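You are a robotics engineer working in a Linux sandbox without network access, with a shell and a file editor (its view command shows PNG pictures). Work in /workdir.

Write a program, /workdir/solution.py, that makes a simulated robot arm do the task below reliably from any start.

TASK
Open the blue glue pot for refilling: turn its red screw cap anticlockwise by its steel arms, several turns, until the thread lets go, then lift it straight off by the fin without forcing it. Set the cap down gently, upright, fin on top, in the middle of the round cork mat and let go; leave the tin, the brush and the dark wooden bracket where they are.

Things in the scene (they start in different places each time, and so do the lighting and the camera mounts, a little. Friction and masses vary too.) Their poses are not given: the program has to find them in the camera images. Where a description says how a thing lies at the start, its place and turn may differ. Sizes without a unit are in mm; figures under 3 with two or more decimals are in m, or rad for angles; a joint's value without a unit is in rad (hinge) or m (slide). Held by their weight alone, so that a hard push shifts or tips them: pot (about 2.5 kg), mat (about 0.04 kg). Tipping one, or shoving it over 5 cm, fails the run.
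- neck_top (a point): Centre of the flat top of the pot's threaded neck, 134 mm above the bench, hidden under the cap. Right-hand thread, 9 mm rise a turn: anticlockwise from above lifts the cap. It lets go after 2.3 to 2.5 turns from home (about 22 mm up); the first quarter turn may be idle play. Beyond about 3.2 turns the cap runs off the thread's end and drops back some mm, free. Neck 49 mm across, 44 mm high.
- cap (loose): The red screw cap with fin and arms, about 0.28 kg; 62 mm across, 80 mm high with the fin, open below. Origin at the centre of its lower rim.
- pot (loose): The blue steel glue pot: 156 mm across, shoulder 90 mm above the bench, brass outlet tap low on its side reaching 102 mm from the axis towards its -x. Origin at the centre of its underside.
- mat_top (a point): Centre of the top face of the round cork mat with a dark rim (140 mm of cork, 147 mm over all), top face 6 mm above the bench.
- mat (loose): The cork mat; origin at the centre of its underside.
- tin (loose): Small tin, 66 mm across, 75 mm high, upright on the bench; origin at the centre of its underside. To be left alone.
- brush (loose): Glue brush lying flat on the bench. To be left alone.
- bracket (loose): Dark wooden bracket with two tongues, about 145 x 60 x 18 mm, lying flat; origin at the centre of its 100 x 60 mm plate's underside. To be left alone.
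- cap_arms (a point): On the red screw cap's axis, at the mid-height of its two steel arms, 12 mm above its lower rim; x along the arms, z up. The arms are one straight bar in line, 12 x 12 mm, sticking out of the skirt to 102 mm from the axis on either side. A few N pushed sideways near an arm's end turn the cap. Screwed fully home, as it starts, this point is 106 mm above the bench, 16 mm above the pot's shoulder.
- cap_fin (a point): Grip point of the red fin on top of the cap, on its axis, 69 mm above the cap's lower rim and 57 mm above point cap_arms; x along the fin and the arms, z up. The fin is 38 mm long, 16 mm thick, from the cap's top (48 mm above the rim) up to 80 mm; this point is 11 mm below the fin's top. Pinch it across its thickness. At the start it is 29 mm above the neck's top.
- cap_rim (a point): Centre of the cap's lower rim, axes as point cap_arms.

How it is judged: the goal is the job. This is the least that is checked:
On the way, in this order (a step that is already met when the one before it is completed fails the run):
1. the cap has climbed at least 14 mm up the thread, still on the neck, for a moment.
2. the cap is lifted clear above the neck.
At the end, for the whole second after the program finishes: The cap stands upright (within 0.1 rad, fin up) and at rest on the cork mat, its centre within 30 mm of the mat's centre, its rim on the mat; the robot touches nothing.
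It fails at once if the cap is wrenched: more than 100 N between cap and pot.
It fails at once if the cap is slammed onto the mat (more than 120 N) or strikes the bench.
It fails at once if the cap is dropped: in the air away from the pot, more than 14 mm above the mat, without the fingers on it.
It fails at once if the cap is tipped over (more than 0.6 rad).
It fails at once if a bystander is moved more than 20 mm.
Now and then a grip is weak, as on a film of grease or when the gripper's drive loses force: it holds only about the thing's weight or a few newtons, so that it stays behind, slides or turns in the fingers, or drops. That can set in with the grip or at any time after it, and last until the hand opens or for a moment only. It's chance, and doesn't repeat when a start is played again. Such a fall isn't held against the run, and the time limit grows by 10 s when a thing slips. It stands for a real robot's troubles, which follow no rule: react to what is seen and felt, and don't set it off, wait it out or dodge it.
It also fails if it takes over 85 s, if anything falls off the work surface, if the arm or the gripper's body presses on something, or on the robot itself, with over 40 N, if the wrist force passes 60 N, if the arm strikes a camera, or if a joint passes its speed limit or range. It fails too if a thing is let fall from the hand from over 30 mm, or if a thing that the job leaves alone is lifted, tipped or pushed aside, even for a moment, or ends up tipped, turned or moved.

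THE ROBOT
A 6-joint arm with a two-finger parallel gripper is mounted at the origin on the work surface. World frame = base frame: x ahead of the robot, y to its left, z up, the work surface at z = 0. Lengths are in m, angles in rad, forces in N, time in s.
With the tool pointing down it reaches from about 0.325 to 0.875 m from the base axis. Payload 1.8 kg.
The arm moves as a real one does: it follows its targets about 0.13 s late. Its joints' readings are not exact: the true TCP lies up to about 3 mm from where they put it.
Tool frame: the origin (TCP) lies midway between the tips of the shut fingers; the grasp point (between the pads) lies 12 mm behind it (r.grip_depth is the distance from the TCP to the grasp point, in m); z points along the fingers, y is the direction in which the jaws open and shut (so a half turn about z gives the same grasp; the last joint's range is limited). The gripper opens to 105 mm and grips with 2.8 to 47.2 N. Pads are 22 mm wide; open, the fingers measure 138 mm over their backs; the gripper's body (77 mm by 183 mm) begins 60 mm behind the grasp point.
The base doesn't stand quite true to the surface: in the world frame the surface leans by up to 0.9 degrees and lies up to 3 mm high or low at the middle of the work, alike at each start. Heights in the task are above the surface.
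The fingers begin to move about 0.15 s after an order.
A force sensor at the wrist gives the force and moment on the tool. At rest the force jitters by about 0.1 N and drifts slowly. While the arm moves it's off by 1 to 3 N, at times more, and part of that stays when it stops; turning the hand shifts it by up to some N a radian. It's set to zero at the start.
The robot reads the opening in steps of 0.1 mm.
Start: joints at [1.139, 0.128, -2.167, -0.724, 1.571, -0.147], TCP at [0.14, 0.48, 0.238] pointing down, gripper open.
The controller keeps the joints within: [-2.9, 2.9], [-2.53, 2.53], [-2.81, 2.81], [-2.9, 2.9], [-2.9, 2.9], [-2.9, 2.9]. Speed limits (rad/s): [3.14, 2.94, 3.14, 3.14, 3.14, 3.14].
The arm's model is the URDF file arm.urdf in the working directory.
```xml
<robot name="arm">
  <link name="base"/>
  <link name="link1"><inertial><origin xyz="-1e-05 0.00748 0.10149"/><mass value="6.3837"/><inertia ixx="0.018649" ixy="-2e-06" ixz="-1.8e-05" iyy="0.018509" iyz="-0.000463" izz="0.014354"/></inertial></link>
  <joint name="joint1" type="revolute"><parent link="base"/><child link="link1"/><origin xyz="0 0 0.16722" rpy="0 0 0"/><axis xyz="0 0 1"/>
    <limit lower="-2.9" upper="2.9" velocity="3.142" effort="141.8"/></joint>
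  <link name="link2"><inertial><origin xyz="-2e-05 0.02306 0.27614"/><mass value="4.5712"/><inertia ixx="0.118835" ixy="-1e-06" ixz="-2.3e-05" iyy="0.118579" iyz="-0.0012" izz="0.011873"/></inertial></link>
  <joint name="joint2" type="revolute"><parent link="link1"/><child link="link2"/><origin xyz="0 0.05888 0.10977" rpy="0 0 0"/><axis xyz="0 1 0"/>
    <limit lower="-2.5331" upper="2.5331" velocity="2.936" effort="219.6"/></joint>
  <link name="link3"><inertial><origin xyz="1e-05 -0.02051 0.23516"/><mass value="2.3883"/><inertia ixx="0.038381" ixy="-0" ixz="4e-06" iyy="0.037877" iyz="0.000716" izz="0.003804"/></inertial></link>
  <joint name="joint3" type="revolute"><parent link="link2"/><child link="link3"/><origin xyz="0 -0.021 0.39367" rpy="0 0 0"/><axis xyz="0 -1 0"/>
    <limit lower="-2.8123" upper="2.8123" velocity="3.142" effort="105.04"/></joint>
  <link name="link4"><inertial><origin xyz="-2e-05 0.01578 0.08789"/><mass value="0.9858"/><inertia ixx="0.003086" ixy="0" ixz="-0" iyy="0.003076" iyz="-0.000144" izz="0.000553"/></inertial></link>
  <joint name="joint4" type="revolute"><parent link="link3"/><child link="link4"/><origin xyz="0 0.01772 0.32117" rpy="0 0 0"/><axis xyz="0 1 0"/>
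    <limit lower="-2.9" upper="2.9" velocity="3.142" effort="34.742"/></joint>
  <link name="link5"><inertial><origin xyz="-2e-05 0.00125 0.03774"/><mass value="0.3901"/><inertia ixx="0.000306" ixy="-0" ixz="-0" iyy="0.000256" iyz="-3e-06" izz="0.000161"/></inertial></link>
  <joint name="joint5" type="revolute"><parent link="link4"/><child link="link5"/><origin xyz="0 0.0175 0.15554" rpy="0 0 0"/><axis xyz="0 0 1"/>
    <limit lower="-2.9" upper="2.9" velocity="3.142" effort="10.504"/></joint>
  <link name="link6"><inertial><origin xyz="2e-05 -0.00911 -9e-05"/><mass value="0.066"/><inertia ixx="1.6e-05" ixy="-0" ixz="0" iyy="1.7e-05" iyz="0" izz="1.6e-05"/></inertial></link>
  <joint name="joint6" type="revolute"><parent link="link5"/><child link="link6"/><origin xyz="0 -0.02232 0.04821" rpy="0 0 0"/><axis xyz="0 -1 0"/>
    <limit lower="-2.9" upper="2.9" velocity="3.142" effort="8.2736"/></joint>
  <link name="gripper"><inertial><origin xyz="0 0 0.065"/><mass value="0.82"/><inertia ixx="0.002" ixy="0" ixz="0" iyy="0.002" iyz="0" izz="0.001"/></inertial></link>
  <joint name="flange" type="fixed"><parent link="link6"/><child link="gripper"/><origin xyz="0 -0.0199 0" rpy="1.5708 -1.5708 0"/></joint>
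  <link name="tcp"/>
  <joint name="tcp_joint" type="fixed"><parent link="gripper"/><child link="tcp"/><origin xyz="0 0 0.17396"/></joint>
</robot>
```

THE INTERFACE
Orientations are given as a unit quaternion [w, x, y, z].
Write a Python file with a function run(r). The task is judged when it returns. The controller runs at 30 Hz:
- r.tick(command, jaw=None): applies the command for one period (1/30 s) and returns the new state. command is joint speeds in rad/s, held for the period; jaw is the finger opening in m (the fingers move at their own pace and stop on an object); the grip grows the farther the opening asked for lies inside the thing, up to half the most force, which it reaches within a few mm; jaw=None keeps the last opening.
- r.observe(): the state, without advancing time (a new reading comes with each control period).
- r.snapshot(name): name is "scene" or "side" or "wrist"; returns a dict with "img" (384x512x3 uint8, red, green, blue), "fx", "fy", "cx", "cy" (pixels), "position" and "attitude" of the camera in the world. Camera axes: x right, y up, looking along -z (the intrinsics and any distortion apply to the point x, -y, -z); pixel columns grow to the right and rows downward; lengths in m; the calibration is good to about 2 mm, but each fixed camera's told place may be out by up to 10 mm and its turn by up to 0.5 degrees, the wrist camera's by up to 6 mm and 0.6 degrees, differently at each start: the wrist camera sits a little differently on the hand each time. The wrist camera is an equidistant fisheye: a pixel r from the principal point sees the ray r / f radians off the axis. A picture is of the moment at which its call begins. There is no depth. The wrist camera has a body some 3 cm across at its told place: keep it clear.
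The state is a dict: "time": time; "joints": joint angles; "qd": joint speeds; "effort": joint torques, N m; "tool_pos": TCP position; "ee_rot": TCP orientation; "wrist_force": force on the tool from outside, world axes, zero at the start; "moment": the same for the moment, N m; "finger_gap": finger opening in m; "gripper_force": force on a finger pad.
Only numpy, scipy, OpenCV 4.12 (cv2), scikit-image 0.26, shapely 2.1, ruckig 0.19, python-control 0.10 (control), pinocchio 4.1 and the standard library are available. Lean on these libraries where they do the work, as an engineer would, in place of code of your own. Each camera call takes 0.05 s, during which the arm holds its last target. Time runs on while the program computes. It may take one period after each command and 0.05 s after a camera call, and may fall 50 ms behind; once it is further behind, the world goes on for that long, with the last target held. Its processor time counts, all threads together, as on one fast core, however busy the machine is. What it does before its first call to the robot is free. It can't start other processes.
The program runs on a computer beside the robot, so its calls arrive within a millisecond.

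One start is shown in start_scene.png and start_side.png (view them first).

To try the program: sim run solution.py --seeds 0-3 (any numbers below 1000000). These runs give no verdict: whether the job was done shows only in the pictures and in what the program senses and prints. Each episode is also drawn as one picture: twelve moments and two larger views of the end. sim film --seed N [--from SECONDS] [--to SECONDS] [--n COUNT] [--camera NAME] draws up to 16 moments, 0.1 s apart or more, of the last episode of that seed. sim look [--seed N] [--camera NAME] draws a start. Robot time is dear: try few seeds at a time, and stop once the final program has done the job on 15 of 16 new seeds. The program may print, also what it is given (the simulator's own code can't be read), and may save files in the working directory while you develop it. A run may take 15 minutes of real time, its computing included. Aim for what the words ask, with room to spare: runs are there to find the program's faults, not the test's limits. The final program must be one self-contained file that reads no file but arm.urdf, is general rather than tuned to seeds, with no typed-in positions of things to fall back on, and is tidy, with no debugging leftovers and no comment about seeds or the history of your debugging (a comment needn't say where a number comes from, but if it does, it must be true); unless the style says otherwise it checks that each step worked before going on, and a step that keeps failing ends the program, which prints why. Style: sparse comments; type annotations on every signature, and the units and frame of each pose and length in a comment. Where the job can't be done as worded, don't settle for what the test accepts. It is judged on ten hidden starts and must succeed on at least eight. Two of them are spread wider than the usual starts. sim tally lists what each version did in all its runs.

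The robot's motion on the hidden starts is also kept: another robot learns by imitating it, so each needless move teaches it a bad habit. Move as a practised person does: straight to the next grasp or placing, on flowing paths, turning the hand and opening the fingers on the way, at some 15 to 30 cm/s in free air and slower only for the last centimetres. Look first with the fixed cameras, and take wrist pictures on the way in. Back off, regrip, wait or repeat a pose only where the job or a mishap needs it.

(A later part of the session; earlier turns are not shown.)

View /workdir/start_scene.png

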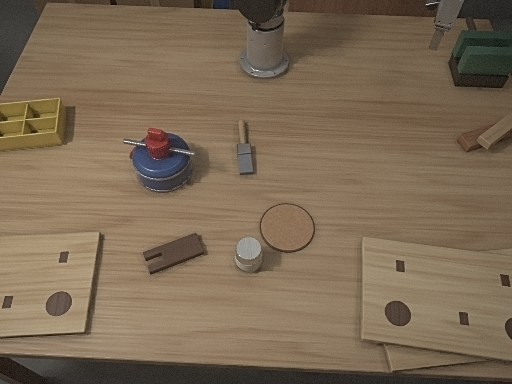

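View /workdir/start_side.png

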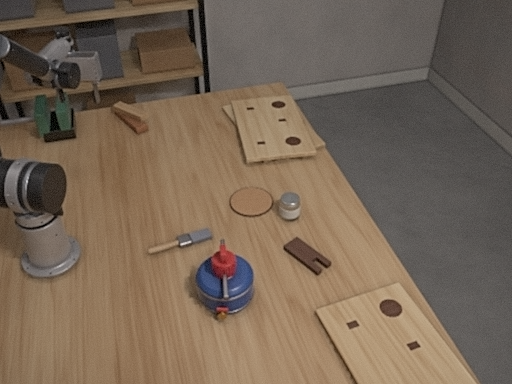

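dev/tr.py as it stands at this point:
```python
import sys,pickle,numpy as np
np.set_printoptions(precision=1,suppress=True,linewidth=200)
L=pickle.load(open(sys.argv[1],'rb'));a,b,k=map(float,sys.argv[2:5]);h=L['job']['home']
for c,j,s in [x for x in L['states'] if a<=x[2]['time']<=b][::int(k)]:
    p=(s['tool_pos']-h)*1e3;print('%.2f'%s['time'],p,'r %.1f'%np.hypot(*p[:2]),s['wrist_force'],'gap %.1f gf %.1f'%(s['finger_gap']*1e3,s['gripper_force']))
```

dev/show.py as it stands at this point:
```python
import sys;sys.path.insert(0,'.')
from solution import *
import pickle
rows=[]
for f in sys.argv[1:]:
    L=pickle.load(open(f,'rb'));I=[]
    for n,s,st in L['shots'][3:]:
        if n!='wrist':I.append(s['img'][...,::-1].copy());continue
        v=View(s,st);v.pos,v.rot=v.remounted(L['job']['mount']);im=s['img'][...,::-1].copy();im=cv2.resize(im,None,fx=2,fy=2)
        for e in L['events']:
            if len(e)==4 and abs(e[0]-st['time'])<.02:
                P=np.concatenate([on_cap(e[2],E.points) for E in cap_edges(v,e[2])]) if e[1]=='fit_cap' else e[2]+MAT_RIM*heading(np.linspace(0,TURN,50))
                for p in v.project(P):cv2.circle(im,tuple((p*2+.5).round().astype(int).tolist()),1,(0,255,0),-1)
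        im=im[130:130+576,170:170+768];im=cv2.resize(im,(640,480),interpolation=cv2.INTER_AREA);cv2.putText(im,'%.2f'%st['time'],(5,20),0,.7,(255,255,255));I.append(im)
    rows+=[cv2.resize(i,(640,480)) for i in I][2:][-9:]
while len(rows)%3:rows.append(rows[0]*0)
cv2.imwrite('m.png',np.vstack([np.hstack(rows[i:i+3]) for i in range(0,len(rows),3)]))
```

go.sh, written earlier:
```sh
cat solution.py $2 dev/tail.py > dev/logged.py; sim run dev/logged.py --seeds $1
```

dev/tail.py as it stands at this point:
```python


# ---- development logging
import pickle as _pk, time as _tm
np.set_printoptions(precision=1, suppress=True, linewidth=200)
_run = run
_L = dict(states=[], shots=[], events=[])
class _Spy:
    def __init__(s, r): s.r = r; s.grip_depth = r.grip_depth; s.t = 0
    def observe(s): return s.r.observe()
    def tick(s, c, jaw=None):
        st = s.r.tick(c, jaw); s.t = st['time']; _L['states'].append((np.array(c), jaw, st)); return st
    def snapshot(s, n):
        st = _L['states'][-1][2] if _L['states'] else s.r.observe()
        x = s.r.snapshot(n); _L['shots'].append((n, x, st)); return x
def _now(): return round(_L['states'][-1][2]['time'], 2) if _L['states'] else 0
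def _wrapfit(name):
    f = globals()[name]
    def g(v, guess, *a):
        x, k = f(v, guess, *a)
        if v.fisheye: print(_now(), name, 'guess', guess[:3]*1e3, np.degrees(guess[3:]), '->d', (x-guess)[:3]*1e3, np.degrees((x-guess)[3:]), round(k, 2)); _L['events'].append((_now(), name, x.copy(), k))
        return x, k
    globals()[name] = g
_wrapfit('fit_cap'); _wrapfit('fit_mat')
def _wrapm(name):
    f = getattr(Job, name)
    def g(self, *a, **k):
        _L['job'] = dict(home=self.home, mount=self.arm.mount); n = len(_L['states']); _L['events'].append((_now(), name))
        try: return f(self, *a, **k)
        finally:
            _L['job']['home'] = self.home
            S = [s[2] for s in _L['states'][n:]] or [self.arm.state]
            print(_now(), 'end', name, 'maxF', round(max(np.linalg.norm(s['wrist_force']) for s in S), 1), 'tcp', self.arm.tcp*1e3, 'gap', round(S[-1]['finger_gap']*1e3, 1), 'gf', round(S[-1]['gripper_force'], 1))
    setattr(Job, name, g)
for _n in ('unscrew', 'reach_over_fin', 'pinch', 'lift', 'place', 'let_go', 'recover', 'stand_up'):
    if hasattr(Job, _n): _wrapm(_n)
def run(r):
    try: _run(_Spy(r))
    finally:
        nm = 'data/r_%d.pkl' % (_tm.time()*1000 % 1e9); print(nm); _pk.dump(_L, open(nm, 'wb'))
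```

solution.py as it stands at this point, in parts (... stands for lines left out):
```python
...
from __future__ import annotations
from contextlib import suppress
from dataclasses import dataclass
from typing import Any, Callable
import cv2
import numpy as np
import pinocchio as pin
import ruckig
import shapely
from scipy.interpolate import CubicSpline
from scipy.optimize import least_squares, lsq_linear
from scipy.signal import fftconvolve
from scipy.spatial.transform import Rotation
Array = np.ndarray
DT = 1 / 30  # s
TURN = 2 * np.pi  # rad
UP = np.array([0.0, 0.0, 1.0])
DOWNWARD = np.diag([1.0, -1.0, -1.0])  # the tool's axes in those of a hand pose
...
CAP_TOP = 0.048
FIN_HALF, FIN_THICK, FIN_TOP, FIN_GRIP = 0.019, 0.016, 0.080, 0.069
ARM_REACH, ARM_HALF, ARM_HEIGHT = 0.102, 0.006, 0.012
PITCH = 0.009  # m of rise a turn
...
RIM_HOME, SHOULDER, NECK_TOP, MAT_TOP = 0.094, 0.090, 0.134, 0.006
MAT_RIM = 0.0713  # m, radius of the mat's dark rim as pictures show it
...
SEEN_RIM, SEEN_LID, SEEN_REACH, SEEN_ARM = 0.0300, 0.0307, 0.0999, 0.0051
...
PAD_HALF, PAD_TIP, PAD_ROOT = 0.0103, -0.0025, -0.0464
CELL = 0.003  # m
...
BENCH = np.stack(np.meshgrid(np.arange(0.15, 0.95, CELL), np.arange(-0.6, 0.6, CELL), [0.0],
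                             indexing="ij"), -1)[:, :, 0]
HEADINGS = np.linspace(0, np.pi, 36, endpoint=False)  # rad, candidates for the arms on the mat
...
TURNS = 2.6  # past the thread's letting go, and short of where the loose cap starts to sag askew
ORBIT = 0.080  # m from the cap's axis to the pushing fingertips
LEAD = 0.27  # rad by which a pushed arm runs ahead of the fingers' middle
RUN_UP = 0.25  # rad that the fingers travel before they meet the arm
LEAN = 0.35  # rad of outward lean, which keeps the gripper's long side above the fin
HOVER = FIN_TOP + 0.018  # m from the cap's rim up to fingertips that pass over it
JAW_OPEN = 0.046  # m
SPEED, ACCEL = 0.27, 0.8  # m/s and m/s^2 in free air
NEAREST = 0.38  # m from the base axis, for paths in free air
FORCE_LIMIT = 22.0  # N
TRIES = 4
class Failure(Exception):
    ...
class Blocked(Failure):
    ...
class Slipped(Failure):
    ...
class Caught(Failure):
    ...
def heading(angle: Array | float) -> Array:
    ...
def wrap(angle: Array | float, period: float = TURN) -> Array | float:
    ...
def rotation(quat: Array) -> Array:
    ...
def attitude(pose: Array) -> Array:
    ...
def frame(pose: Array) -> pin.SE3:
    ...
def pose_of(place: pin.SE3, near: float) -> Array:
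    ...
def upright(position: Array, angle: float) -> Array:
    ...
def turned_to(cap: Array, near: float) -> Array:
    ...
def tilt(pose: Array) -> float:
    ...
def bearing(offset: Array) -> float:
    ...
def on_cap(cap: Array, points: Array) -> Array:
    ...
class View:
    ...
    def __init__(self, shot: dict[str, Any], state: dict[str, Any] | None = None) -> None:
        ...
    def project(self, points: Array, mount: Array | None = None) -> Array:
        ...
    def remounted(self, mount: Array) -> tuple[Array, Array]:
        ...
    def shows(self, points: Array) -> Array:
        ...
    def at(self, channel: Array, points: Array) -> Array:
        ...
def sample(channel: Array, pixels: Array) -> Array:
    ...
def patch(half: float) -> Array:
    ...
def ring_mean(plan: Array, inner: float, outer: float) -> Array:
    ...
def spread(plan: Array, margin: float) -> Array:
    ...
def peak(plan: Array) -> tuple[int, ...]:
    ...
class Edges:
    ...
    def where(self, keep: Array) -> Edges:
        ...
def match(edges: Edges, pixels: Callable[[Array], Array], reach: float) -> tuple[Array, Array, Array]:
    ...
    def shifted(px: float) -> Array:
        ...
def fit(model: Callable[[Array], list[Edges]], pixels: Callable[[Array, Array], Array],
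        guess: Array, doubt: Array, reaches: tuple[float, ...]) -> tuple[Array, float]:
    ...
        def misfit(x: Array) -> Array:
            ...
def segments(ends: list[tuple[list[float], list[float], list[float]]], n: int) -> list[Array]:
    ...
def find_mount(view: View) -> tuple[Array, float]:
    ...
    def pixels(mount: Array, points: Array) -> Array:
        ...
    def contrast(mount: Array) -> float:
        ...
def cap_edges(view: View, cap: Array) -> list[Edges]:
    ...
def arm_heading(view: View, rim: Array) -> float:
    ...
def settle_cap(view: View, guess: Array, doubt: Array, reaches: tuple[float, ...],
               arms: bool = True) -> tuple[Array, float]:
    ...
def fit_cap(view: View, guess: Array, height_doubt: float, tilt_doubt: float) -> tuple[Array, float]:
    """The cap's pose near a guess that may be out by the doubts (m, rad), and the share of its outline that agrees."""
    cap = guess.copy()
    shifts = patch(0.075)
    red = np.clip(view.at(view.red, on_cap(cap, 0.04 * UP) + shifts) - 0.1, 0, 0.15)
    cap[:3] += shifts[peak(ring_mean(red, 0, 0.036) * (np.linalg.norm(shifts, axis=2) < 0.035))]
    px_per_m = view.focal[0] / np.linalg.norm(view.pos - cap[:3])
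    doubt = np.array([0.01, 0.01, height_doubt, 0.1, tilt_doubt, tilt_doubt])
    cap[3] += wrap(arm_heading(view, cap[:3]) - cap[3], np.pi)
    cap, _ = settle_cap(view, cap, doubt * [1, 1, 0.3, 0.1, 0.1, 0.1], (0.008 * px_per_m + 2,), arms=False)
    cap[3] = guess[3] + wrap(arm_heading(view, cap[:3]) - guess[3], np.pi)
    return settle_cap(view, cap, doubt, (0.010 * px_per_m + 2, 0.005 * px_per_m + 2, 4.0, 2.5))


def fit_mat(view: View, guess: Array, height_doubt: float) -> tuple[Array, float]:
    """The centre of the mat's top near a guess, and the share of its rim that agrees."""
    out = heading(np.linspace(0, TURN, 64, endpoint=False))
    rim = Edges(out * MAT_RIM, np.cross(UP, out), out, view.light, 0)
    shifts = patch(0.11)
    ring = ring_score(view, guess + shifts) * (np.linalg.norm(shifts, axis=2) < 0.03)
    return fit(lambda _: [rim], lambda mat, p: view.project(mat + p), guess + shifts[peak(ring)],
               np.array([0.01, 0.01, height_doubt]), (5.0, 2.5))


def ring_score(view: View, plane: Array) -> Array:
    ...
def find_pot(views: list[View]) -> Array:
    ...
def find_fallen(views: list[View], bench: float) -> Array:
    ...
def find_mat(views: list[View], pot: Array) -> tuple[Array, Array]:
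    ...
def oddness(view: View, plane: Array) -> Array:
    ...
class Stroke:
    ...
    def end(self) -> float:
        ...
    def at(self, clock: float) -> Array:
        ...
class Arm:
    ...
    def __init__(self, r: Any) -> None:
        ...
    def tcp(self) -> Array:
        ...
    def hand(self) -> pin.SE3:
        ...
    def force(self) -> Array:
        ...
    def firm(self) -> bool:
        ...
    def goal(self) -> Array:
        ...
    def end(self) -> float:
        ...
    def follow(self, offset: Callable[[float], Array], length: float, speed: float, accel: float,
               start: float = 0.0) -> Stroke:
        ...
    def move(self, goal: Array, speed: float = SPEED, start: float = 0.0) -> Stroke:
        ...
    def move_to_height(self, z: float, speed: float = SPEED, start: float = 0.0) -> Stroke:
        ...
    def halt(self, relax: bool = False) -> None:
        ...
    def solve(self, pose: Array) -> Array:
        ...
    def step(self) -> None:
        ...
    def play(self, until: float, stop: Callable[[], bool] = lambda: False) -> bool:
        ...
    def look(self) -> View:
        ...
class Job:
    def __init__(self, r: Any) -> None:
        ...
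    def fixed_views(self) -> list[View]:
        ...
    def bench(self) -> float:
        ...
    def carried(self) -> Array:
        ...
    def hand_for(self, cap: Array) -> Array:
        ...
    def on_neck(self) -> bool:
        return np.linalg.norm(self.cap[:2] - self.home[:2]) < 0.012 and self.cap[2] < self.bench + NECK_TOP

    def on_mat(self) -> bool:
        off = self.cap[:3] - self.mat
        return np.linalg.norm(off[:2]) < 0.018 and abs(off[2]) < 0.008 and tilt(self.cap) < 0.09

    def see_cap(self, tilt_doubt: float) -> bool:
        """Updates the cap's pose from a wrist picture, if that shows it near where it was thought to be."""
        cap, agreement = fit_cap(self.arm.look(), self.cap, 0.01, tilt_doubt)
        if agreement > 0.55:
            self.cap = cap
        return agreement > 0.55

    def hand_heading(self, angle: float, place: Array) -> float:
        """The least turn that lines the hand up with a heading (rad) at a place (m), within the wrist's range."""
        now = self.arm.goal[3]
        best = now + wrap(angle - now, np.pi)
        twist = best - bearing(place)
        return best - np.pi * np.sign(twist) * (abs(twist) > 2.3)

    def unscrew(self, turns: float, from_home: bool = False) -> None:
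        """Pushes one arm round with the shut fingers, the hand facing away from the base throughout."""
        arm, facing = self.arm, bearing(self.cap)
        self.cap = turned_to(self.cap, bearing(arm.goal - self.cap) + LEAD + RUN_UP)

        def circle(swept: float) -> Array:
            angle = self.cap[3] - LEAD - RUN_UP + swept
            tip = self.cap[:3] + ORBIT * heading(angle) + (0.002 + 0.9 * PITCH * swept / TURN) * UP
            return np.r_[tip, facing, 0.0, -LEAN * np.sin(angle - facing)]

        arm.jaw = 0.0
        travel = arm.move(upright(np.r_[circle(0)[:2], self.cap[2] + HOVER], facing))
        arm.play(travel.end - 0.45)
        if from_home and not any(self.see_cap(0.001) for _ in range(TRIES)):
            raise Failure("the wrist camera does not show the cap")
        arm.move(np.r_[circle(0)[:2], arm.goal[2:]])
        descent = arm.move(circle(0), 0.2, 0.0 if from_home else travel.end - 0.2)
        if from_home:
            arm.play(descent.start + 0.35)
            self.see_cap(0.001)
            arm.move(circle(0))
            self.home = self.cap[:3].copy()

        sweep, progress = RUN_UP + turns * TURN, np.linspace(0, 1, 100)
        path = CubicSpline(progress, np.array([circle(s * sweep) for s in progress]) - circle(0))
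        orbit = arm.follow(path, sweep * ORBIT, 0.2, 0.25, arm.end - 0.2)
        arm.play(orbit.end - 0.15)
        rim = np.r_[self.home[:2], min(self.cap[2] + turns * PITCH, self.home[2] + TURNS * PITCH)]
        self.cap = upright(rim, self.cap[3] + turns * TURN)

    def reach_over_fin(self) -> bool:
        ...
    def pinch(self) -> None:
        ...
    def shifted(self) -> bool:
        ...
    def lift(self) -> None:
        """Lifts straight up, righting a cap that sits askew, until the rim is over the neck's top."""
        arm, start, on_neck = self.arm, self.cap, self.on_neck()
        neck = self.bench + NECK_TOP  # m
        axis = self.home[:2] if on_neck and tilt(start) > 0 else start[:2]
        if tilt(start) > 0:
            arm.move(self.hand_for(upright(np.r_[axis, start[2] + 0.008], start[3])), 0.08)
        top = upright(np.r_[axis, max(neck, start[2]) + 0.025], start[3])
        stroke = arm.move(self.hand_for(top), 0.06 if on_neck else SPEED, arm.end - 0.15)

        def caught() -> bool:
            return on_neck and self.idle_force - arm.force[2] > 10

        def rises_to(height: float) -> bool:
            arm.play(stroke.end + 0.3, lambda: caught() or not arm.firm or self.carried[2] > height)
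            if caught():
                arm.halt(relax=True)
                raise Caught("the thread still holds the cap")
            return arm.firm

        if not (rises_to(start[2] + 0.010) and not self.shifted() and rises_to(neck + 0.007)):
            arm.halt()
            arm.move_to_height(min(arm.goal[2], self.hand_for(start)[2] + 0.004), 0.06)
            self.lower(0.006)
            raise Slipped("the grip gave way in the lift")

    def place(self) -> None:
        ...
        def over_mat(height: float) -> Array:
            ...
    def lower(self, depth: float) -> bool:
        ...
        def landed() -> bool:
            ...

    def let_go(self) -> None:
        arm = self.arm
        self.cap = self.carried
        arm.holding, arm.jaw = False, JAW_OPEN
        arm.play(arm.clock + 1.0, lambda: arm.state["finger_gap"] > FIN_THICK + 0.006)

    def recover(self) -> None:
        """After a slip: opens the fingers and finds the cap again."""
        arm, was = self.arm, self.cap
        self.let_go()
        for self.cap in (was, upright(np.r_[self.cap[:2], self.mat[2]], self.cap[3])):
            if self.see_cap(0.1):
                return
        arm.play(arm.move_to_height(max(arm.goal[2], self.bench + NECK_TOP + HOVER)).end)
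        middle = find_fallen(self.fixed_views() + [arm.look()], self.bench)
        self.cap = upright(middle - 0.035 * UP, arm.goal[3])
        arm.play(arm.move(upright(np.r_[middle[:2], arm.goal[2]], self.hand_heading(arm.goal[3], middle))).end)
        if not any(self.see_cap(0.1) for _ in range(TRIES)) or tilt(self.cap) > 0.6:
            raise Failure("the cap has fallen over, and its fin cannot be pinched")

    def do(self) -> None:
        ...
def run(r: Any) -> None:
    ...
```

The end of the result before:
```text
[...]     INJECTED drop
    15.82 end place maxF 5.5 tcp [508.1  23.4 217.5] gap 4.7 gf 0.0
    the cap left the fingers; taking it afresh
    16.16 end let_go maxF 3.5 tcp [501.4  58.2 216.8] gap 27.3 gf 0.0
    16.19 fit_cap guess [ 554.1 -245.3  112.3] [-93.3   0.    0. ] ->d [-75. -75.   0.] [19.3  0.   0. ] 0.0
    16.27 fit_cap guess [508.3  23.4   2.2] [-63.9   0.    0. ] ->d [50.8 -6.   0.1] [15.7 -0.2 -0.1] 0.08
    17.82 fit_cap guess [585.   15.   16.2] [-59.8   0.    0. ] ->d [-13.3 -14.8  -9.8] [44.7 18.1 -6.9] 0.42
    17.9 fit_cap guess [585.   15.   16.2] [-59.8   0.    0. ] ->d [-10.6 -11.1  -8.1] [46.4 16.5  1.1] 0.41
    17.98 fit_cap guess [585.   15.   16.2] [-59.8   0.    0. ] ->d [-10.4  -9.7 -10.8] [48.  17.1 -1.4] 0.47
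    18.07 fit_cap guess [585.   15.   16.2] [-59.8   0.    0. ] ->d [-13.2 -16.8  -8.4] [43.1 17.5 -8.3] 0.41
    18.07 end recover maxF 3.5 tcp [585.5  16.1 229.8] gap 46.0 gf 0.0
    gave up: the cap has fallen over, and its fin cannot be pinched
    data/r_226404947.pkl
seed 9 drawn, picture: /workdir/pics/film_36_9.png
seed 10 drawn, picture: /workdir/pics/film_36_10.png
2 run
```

```bash
cd /workdir; python3 dev/tr.py data/r_226354816.pkl 13.6 15 1; echo; python3 dev/tr.py data/r_226355155.pkl 13 15 1; echo; python3 dev/tr.py data/r_226430592.pkl 12.5 13.8 2; sed -i 's/\[2:\]\[-9:\]/[-int(__import__("os").environ.get("N",9)):]/' dev/show.py; N=3 python3 dev/show.py data/r_226365386.pkl data/r_226404947.pkl data/r_226354816.pkl
```

View /workdir/m.png

View /workdir/pics/film_36_10.png

```text
13.60 [-1.  15.9 88.8] r 16.0 [ 0.7  1.3 -0.6] gap 46.0 gf 0.0
13.63 [-1.  15.9 86.7] r 15.9 [ 0.6  0.6 -1.3] gap 46.0 gf 0.0
13.67 [-1.  15.9 85.2] r 15.9 [ 0.7  0.8 -1.2] gap 46.0 gf 0.0
13.70 [-1.1 15.6 84.3] r 15.6 [ 0.8  0.9 -1.3] gap 46.0 gf 0.0
13.73 [-1.  15.2 83.9] r 15.2 [ 0.8  0.3 -0.8] gap 45.2 gf 0.0
13.77 [-1.  14.7 83.8] r 14.7 [ 0.8  0.6 -0.8] gap 41.8 gf 0.0
13.80 [-0.9 14.2 83.8] r 14.2 [ 0.9  0.9 -0.7] gap 36.9 gf 0.0
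13.83 [-0.9 13.7 83.9] r 13.8 [ 0.9  0.7 -0.5] gap 31.4 gf 0.0
13.87 [-1.  13.4 83.8] r 13.4 [ 1.   0.6 -0.5] gap 25.3 gf 0.0
13.90 [-1.  13.1 83.7] r 13.2 [-0.2  1.9  0.3] gap 19.2 gf 0.5
13.93 [-1.  13.  83.6] r 13.0 [-0.3  3.1  2.3] gap 15.9 gf 23.4
13.97 [-1.  12.9 83.5] r 13.0 [-0.7  4.   4. ] gap 15.9 gf 23.5
14.00 [-0.9 12.9 83.4] r 12.9 [-1.6  4.4  4.9] gap 16.0 gf 23.5
14.03 [-0.9 12.8 83.4] r 12.8 [-2.1  5.3  6.5] gap 16.0 gf 23.5
14.07 [-0.9 12.7 83.4] r 12.7 [-2.1  6.4  6.9] gap 16.0 gf 23.5
14.10 [-0.8 12.6 83.3] r 12.6 [-3.4  7.4  9.6] gap 16.0 gf 23.5
14.13 [-0.7 12.6 83.1] r 12.6 [-4.7  9.  17.3] gap 15.9 gf 23.5
14.17 [-0.6 12.6 82.8] r 12.6 [-6.9 11.9 29.2] gap 15.9 gf 23.6

13.00 [12.7  0.9 83.9] r 12.8 [ 1.8 -8.1 -1.2] gap 46.0 gf 0.0
13.03 [12.6  0.6 82.7] r 12.6 [ 1.8 -7.9 -1. ] gap 46.0 gf 0.0
13.07 [12.6  0.4 82. ] r 12.6 [ 2.2 -7.5 -0.9] gap 46.0 gf 0.0
13.10 [12.8  0.3 81.7] r 12.8 [ 2.  -7.5 -1. ] gap 45.2 gf 0.0
13.13 [13.   0.1 81.7] r 13.0 [ 1.7 -7.7 -0.4] gap 41.8 gf 0.0
13.17 [13.1  0.  81.7] r 13.1 [ 1.7 -7.5 -0.4] gap 36.9 gf 0.0
13.20 [13.3 -0.1 81.8] r 13.3 [ 1.9 -7.6 -0.3] gap 31.4 gf 0.0
13.23 [13.3 -0.1 81.8] r 13.3 [ 1.9 -7.7 -0.7] gap 25.3 gf 0.0
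13.27 [13.3 -0.2 81.8] r 13.3 [ 1.7 -7.7 -0.7] gap 19.2 gf 0.0
13.30 [13.3 -0.2 81.8] r 13.3 [ 0.8 -7.8 -0.5] gap 16.0 gf 23.5
13.33 [13.3 -0.3 81.8] r 13.3 [ 1.5 -7.7  0.4] gap 16.0 gf 23.5
13.37 [13.3 -0.3 81.8] r 13.3 [ 1.5 -7.6  0.6] gap 16.0 gf 23.5
13.40 [13.3 -0.3 81.8] r 13.4 [ 1.1 -7.8  0.2] gap 16.0 gf 23.5
13.43 [13.4 -0.3 81.7] r 13.5 [ 0.2 -7.6  3. ] gap 16.0 gf 23.5
13.47 [13.7 -0.2 81.4] r 13.7 [-1.5 -8.6  9.1] gap 16.0 gf 23.6
13.50 [14.2 -0.1 81. ] r 14.2 [-3.3 -9.5 20.9] gap 16.1 gf 24.0

12.50 [-0.9  0.6 82.8] r 1.1 [-3.5 -0.9 -0.2] gap 36.9 gf 0.0
12.57 [-0.7  0.2 82.9] r 0.7 [-3.4 -1.   0.1] gap 25.3 gf 0.0
12.63 [-0.5 -0.  82.9] r 0.5 [-1.9 -0.9 -0.4] gap 15.9 gf 23.5
12.70 [-0.5 -0.1 82.9] r 0.5 [-3.4 -0.8  0.1] gap 15.9 gf 23.5
12.77 [-0.5 -0.1 82.9] r 0.5 [-3.6 -0.8  0.2] gap 15.9 gf 23.5
12.83 [-0.5 -0.2 82.9] r 0.5 [-3.5 -1.1 -0.3] gap 16.0 gf 11.2
12.90 [-0.8 -0.3 82.7] r 0.8 [-2.1 -0.3  1.4] gap 16.0 gf 7.4
12.97 [-2.5 -0.9 82.6] r 2.6 [-1.4  0.4 -1.1] gap 16.3 gf 7.2
13.03 [-2.9 -1.  84.1] r 3.1 [-1.5  0.7 -1. ] gap 16.3 gf 7.2
13.10 [-2.8 -1.  84.9] r 3.0 [-1.7  0.6 -0.2] gap 16.1 gf 7.2
13.17 [-2.8 -1.  84.9] r 3.0 [-1.5  0.3 -0.2] gap 16.1 gf 7.2
13.23 [-2.8 -1.  84.9] r 3.0 [-1.7  0.4 -0.2] gap 16.1 gf 7.2
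13.30 [-2.8 -1.  84.9] r 3.0 [-1.9  0.3 -0.8] gap 16.1 gf 7.2
13.37 [-2.1 -0.8 85.6] r 2.2 [-3.  -0.2 -0.8] gap 16.0 gf 7.2
13.43 [-1.3 -0.5 85.8] r 1.4 [-4.4 -1.   0.6] gap 16.0 gf 7.2
13.50 [-1.  -0.4 84.8] r 1.1 [-4.3 -1.6  0.1] gap 16.0 gf 7.2
13.57 [-0.9 -0.4 83.5] r 1.0 [-4.3 -1.3  0. ] gap 16.0 gf 7.2
13.63 [-0.9 -0.4 82.6] r 1.0 [-3.4 -0.9 -0.6] gap 16.6 gf 0.0
13.70 [-0.8 -0.4 82.2] r 0.9 [-3.3 -0.6 -0.6] gap 25.1 gf 0.0
```

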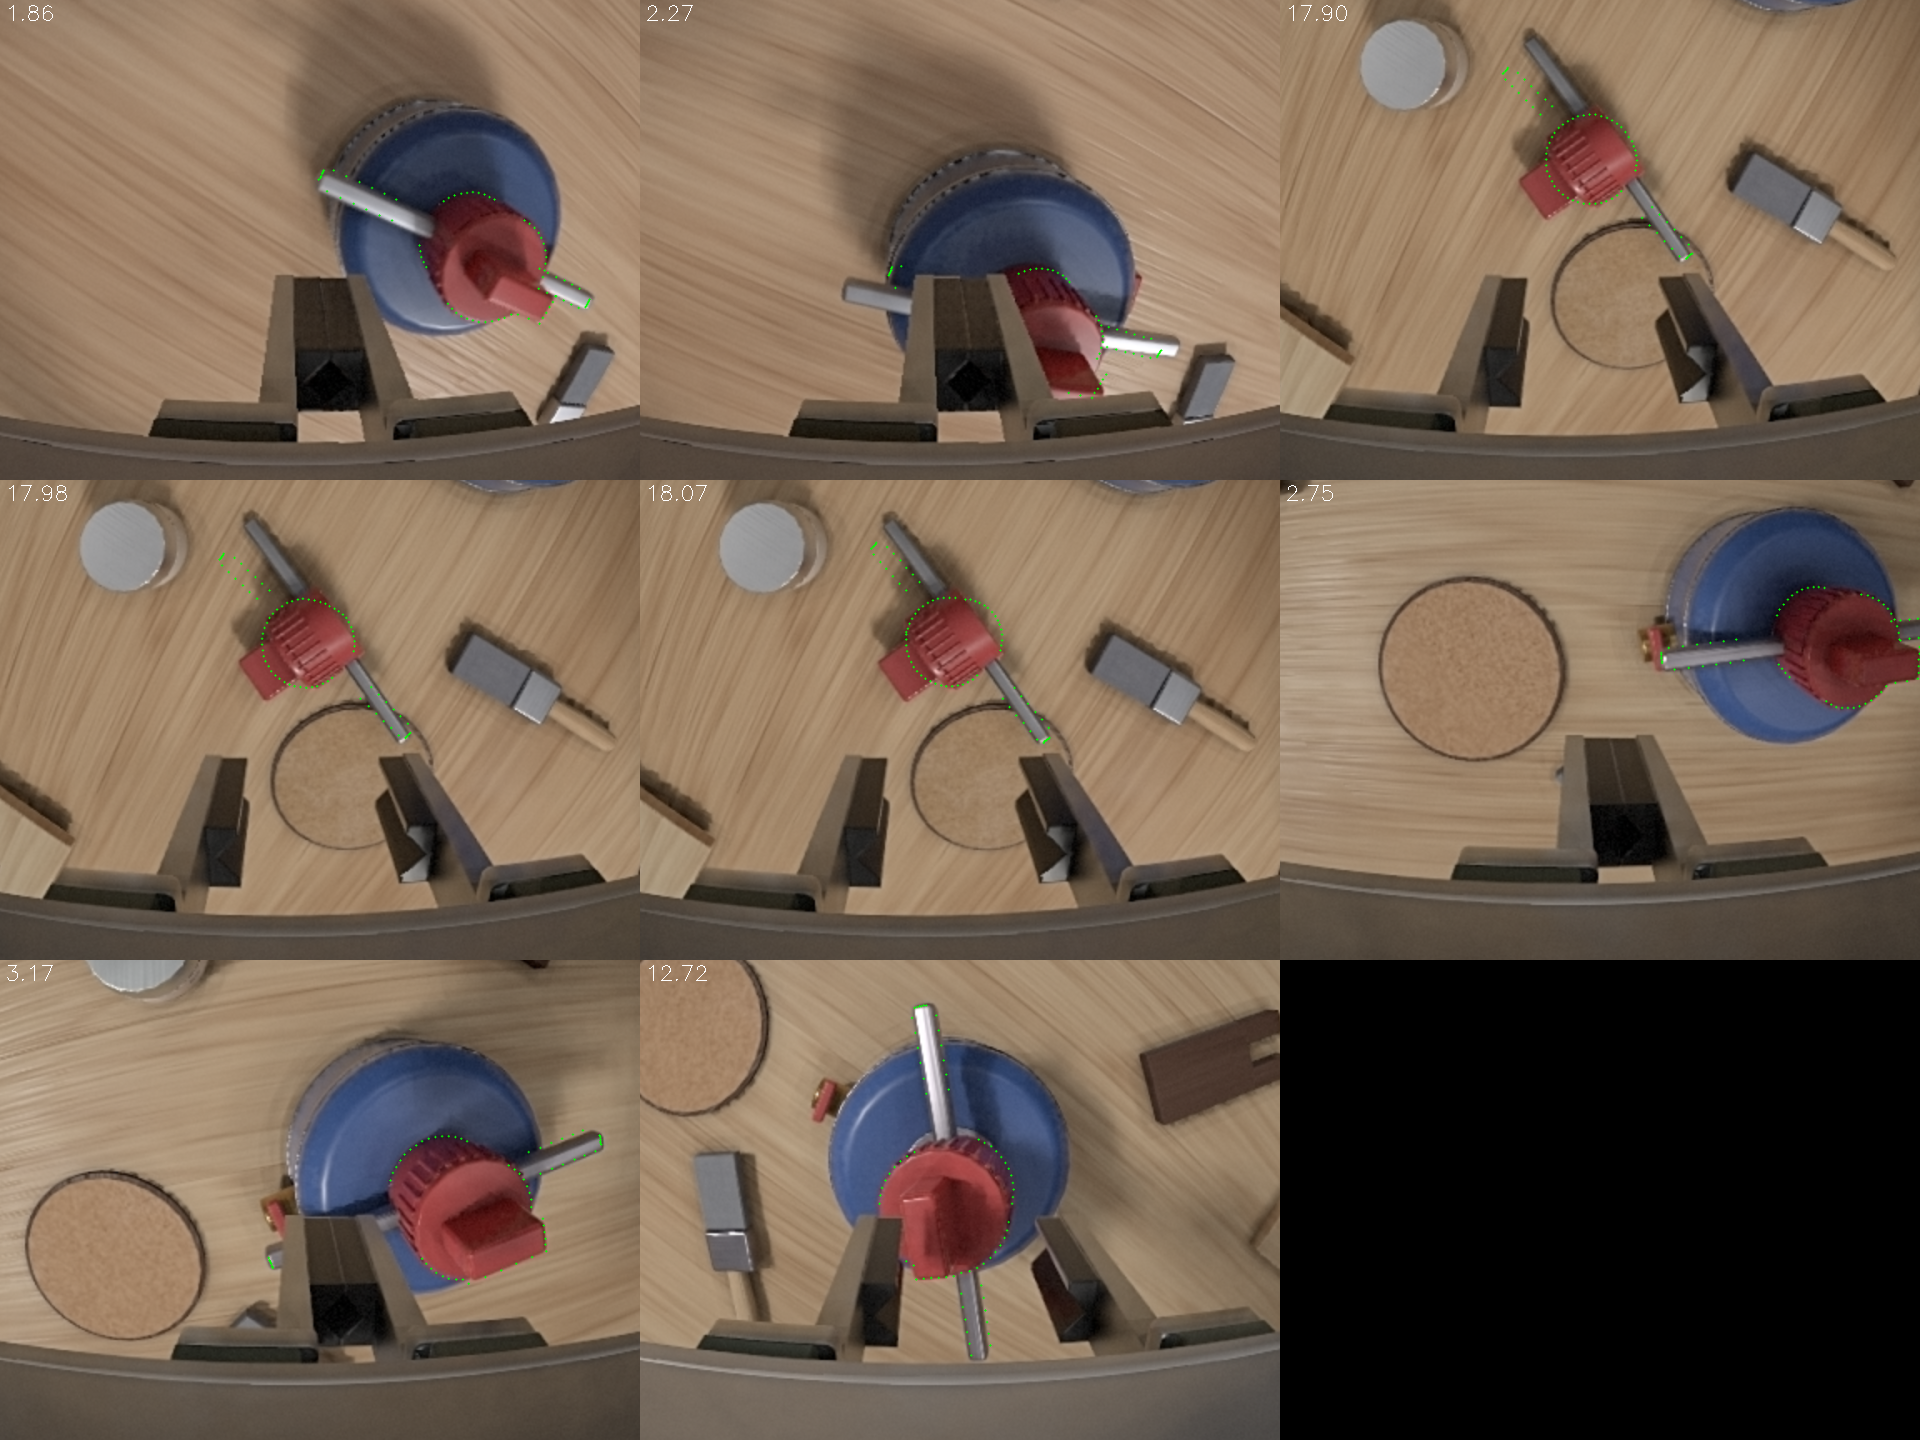

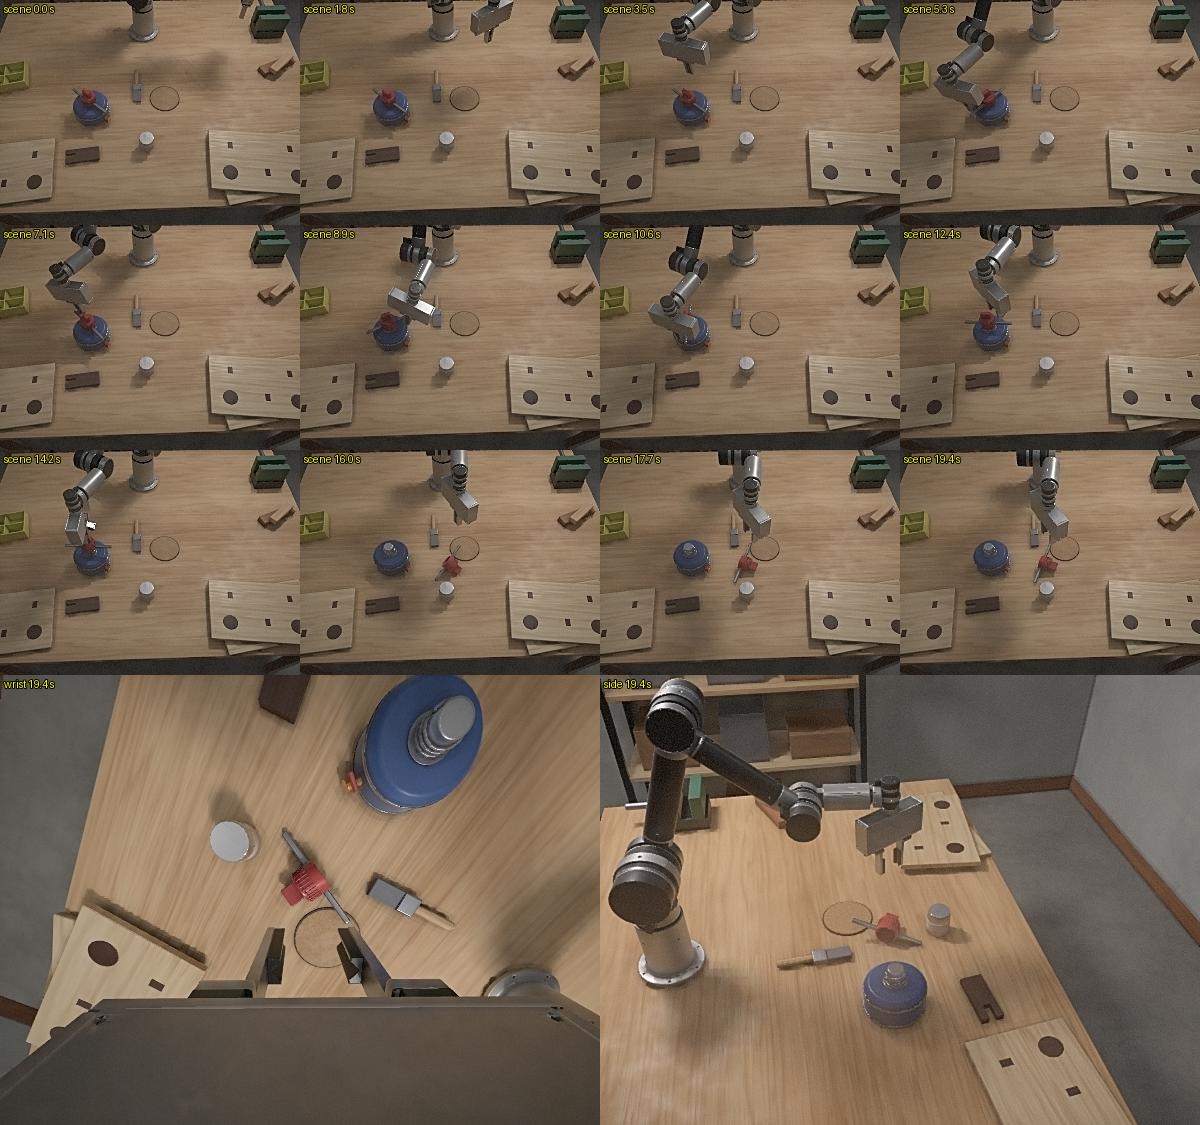

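```bash
cd /workdir; python3 - <<'E'
s=open('solution.py').read()
def rep(a,b):
    global s
    assert a in s,a
    s=s.replace(a,b)
rep('''    red = np.clip(view.at(view.red, on_cap(cap, 0.04 * UP) + shifts) - 0.1, 0, 0.15)
    cap[:3] += shifts[peak(ring_mean(red, 0, 0.036) * (np.linalg.norm(shifts, axis=2) < 0.035))]
''','''    plane = on_cap(cap, 0.04 * UP) + shifts
    shown = view.shows(plane.reshape(-1, 3)).reshape(plane.shape[:2])
    red = np.where(shown, np.clip(view.at(view.red, plane) - 0.1, 0, 0.15), 0.07)
    cap[:3] += shifts[peak(ring_mean(red, 0, 0.036) - (np.linalg.norm(shifts, axis=2) > 0.035))]
''')
rep("ring = ring_score(view, guess + shifts) * (np.linalg.norm(shifts, axis=2) < 0.03)","ring = ring_score(view, guess + shifts) - (np.linalg.norm(shifts, axis=2) > 0.03)")
a=s.index("    def see_cap(");b=s.index("    def hand_heading")
s=s[:a]+'''    def see_cap(self, tilt_doubt: float, height_error: float = 0.02) -> bool:
        """Updates the cap's pose from a wrist picture, if that shows it within height_error (m) of where expected."""
        cap, agreement = fit_cap(self.arm.look(), self.cap, 0.01, tilt_doubt)
        seen = agreement > 0.6 and abs(cap[2] - self.cap[2]) < height_error
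        if seen:
            self.cap = cap
        return seen

'''+s[b:]
rep("        self.cap = turned_to(self.cap, bearing(arm.goal - self.cap) + LEAD + RUN_UP)\n",
'''        # Start at the arm on the side of the hand and the base, where the fingers leave the cap in view.
        side = 3 * (arm.goal - self.cap)[:3] - heading(facing)
        self.cap = turned_to(self.cap, bearing(side) + LEAD + RUN_UP)
''')
rep("side = 3 * (arm.goal - self.cap)[:3] - heading(facing)","side = heading(bearing(arm.goal - self.cap)) * from_home - heading(facing)")
rep("self.see_cap(0.001) for _","self.see_cap(0.001, 0.016) for _")
rep('''            self.see_cap(0.001)
            arm.move(circle(0))
''','''            cap, agreement = settle_cap(arm.look(), self.cap, np.r_[[0.002] * 3, 0.02, 0.001, 0.001], (7.0, 4.0, 2.5))
            if agreement > 0.6 and np.linalg.norm(cap[:3] - self.cap[:3]) < 0.005:
                self.cap = cap
            arm.move(circle(0))
''')
a=s.index("        axis = self.home[:2] if");b=s.index("        def caught")
s=s[:a]+'''        arm.move_to_height(arm.goal[2] + max(neck - start[2], 0) + 0.025, 0.06 if on_neck else SPEED)
        if tilt(start) > 0:
            top = np.r_[self.home[:2] if on_neck else start[:2], max(neck, start[2]) + 0.025]
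            arm.move(self.hand_for(upright(top, start[3])), 0.08, arm.clock + 0.3)

'''+s[b:]
rep("arm.play(stroke.end + 0.3, lambda","arm.play(arm.end + 0.3, lambda")
a=s.index("    def recover(");b=s.index("def run(")
s=s[:a]+'''    def recover(self) -> bool:
        """After a slip, opens the fingers and finds the cap again; tells whether its fin is still between them."""
        arm, was = self.arm, self.cap
        self.let_go()
        for self.cap in (was, upright(np.r_[self.cap[:2], self.mat[2]], self.cap[3])):
            if self.see_cap(0.1):
                return self.on_neck() and np.linalg.norm(on_cap(self.cap, self.grip.translation) - arm.tcp) < 0.008
        arm.play(arm.move_to_height(max(arm.goal[2], self.bench + NECK_TOP + HOVER)).end)
        middle = find_fallen(self.fixed_views() + [arm.look()], self.bench)
        self.cap = upright(middle - 0.035 * UP, arm.goal[3])
        arm.play(arm.move(upright(np.r_[middle[:2], arm.goal[2]], self.hand_heading(arm.goal[3], middle))).end)
        if not any(self.see_cap(0.1, 0.05) for _ in range(TRIES)) or tilt(self.cap) > 0.6:
            raise Failure("the cap has fallen over, and its fin cannot be pinched")
        return False

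    def do(self) -> None:
        self.unscrew(TURNS, from_home=True)
        at_fin = False
        for _ in range(2 * TRIES):
            if not (at_fin or self.reach_over_fin()):
                raise Failure("the wrist camera does not show the cap")
            at_fin, climbed = False, self.cap[2] - self.home[2]
            if self.on_mat():
                self.arm.play(self.arm.end)
                print(f"done: the cap stands {1000 * np.linalg.norm((self.cap[:3] - self.mat)[:2]):.0f} mm "
                      "from the mat's middle")
                return
            if self.on_neck() and climbed < 0.016:
                print(f"the cap has climbed only {1000 * climbed:.0f} mm; turning on")
                self.unscrew(TURNS - climbed / PITCH)
                continue
            try:
                self.pinch()
                self.lift()
                self.place()
                self.let_go()
            except Caught as trouble:
                print(f"{trouble}; turning on")
                self.let_go()
                self.reach_over_fin()
                self.unscrew(0.3)
            except (Slipped, Blocked) as trouble:
                if isinstance(trouble, Blocked) and self.arm.holding:
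                    raise
                print(f"{trouble}; taking it afresh")
                at_fin = self.recover()
        raise Failure("the cap is still not on the mat after many tries")


'''+s[b:]
open('solution.py','w').write(s)
t=open('dev/tail.py').read()
t=t.replace("_wrapfit('fit_cap'); _wrapfit('fit_mat')","""_wrapfit('fit_cap'); _wrapfit('fit_mat')
_sc = settle_cap
def settle_cap(v, g, d, *a, **k):
    x, ag = _sc(v, g, d, *a, **k)
    if d[0] < 0.003: print(_now(), 'settle ->d', (x-g)[:3]*1e3, np.degrees((x-g)[3:]), round(ag, 2)); _L['events'].append((_now(), 'fit_cap', x.copy(), ag))
    return x, ag""")
open('dev/tail.py','w').write(t)
E
sh dev/go.sh 5,0 dev/f_tilt.py | grep -v drawn; sh dev/go.sh 8 dev/f_short.py | grep -v drawn
```

```text
seed 5: ran (19.13 s)
  peaks (forces smoothed over 0.04 s; joint_speed as a share of its limit): {'wrist_N': 9.13, 'joint_speed': 0.58}
  printed:
    2.75 fit_cap guess [587.5 -98.9  94. ] [98.6 -0.  -0. ] ->d [-0.5  1.1 -6.6] [ 0.4 -0.   0. ] 0.83
    3.17 settle ->d [-0.2  0.2  1.5] [0.5 0.  0. ] 0.84
    11.48 end unscrew maxF 5.4 tcp [658.9 -62.4 114.2] gap 0.5 gf 0.2
    12.72 fit_cap guess [586.8 -97.5 114.6] [1125.5    0.     0. ] ->d [ 0.7 -2.  -0.9] [  2.    8.6 -11.6] 0.89
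    12.72 end reach_over_fin maxF 4.4 tcp [598.4 -86.6 215. ] gap 46.0 gf 0.0
    13.93 end pinch maxF 4.1 tcp [585.9 -84.6 172.3] gap 15.9 gf 23.5
    14.5 fit_cap guess [584.1 -99.5 127.7] [47.6  7.8 -9.6] ->d [ 2.8  2.7 -2.3] [ 0.9 -3.9 -0.6] 0.75
    14.62 end lift maxF 8.1 tcp [583.5 -90.1 196.7] gap 15.9 gf 23.6
    15.58 fit_cap guess [554.   58.8 154.7] [18.5  0.2 -0.1] ->d [ 3.8  1.8 -1.9] [-0.1 -3.7  0.2] 0.76
    16.17 fit_mat guess [541.1 119.2   0.9] [] ->d [-4.9  7.6  0.8] [] 0.64
    17.05 end place maxF 5.0 tcp [538.  126.3  66.3] gap 15.9 gf 23.6
    17.28 end let_go maxF 11.5 tcp [536.8 126.4  65. ] gap 24.9 gf 0.0
    17.65 fit_cap guess [538.4 126.3   5.8] [10.  -0.3 -0.1] ->d [ 5.4  0.3 -5.7] [-0.   0.4 -1.2] 0.86
    17.65 end reach_over_fin maxF 2.5 tcp [536.4 126.5  80.6] gap 46.0 gf 0.0
    done: the cap stands 8 mm from the mat's middle
    data/r_226542162.pkl
seed 0: ran (19.41 s, 0.07 s of it while the program computed)
  peaks (forces smoothed over 0.04 s; joint_speed as a share of its limit): {'wrist_N': 9.39, 'joint_speed': 0.5}
  printed:
    1.89 fit_cap guess [576.2 195.4  94. ] [176.7  -0.   -0. ] ->d [ 5.9  1.1 -8.9] [1.6 0.  0. ] 0.8
    2.31 settle ->d [-0.   0.4  1.4] [-0.4  0.   0. ] 0.81
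    10.62 end unscrew maxF 5.9 tcp [563.8 272.4 112.4] gap 0.5 gf 0.2
    12.06 fit_cap guess [582.  196.9 112.2] [1204.    0.    0.] ->d [-1.8 -0.1 -0.9] [-1.7 -8.  12. ] 0.87
    12.06 end reach_over_fin maxF 8.4 tcp [579.6 211.8 213.8] gap 46.0 gf 0.0
    13.28 end pinch maxF 8.6 tcp [595.4 196.8 168.9] gap 16.0 gf 23.5
    13.84 fit_cap guess [579.9 196.3 126.1] [-57.8   7.4 -10.8] ->d [ 0.8 -0.8  0.4] [-0.7  0.4 -0.7] 0.83
    13.96 end lift maxF 14.7 tcp [591.5 193.  194.4] gap 15.9 gf 23.6
    15.69 fit_cap guess [ 525.9 -172.   153.7] [-57.6  -0.1   0.3] ->d [ 0.5 -1.4  0.9] [-0.1  0.3 -1.2] 0.65
    16.27 fit_mat guess [ 518.4 -232.6   -1.5] [] ->d [9.  1.4 4. ] [] 0.72
    17.32 end place maxF 10.2 tcp [ 528.2 -231.8   62.5] gap 15.9 gf 23.6
    17.56 end let_go maxF 10.3 tcp [ 529.1 -232.4   62.3] gap 24.9 gf 0.0
    17.96 fit_cap guess [ 528.3 -231.9    2.8] [-57.7  -0.1   0.1] ->d [ 1.7 -1.3  0.4] [ 0.   1.4 -0.9] 0.89
    17.96 end reach_over_fin maxF 8.2 tcp [ 528.5 -232.    83. ] gap 46.0 gf 0.0
    done: the cap stands 3 mm from the mat's middle
    data/r_226543835.pkl
2 run
seed 8: ran (23.93 s)
  peaks (forces smoothed over 0.04 s; joint_speed as a share of its limit): {'wrist_N': 20.63, 'joint_speed': 0.6}
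  printed:
    1.95 fit_cap guess [497.9 219.8  94. ] [281.1   0.    0. ] ->d [-10.8  18.1  -5.7] [-1.2 -0.  -0. ] 0.93
    2.37 settle ->d [ 0.1  0.2 -0.2] [-0.1  0.  -0. ] 0.8
    8.92 end unscrew maxF 5.4 tcp [545.3 178.3 109.4] gap 0.5 gf 0.1
    10.12 fit_cap guess [487.2 238.1 107.4] [1053.8    0.     0. ] ->d [ 0.6  0.3 -1.4] [-0.1  0.6 -1.3] 0.88
    10.12 end reach_over_fin maxF 6.1 tcp [498.5 231.4 205.9] gap 46.0 gf 0.0
    11.1 end pinch maxF 6.5 tcp [488.9 238.8 165.1] gap 15.9 gf 23.6
    11.5 end lift maxF 20.5 tcp [483.8 237.2 168.4] gap 15.9 gf 23.6
    the thread still holds the cap; turning on
    11.73 end let_go maxF 23.0 tcp [488.7 238.5 177.6] gap 24.9 gf 0.0
    12.13 fit_cap guess [483.  236.9 109.3] [-26.2   0.5  -0.5] ->d [ 6.2 -4.3  1. ] [-6.5 10.4  1. ] 0.77
    12.13 end reach_over_fin maxF 6.1 tcp [479.6 235.5 180. ] gap 46.0 gf 0.0
    15.18 end unscrew maxF 6.1 tcp [441.2 169.5 115.2] gap 0.5 gf 0.1
    16.35 fit_cap guess [487.2 238.1 107.4] [-104.7    0.     0. ] ->d [2.6 4.1 4.2] [ 5.1 -4.4 -0.4] 0.8
    16.35 end reach_over_fin maxF 3.8 tcp [483.9 222.8 210.5] gap 46.0 gf 0.0
    17.37 end pinch maxF 2.9 tcp [491.5 247.3 169. ] gap 15.9 gf 23.6
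    17.83 fit_cap guess [487.4 241.9 124.8] [80.6  4.4  0.4] ->d [-1.  -7.8 -0.1] [ 0.1  0.3 -0. ] 0.54
    17.95 end lift maxF 7.4 tcp [489.7 246.8 193.6] gap 15.9 gf 23.6
    19.98 fit_cap guess [ 586.5 -205.4  156.6] [80.4  0.1 -0.3] ->d [-1.1 -7.9 -7.8] [ 0.3  5.8 -0.5] 0.62
    19.98 settle ->d [ 0.1 -0.1  0.1] [ 0.1 -0.  -0.1] 0.3
    20.57 fit_mat guess [ 600.3 -256.9    0. ] [] ->d [-15.9   4.5   1.5] [] 0.72
    21.88 end place maxF 4.1 tcp [ 586.1 -251.6   63.7] gap 15.9 gf 23.6
    22.12 end let_go maxF 8.1 tcp [ 585.9 -251.5   63. ] gap 24.9 gf 0.0
    22.48 fit_cap guess [ 585.6 -253.    -2.2] [80.4  0.1 -0.2] ->d [ 0.6 -0.6  6.4] [-0.1  0.4 -0.9] 0.88
    22.48 end reach_over_fin maxF 1.5 tcp [ 585.1 -259.1   80.2] gap 46.0 gf 0.0
    done: the cap stands 2 mm from the mat's middle
    data/r_226594201.pkl
1 run
```

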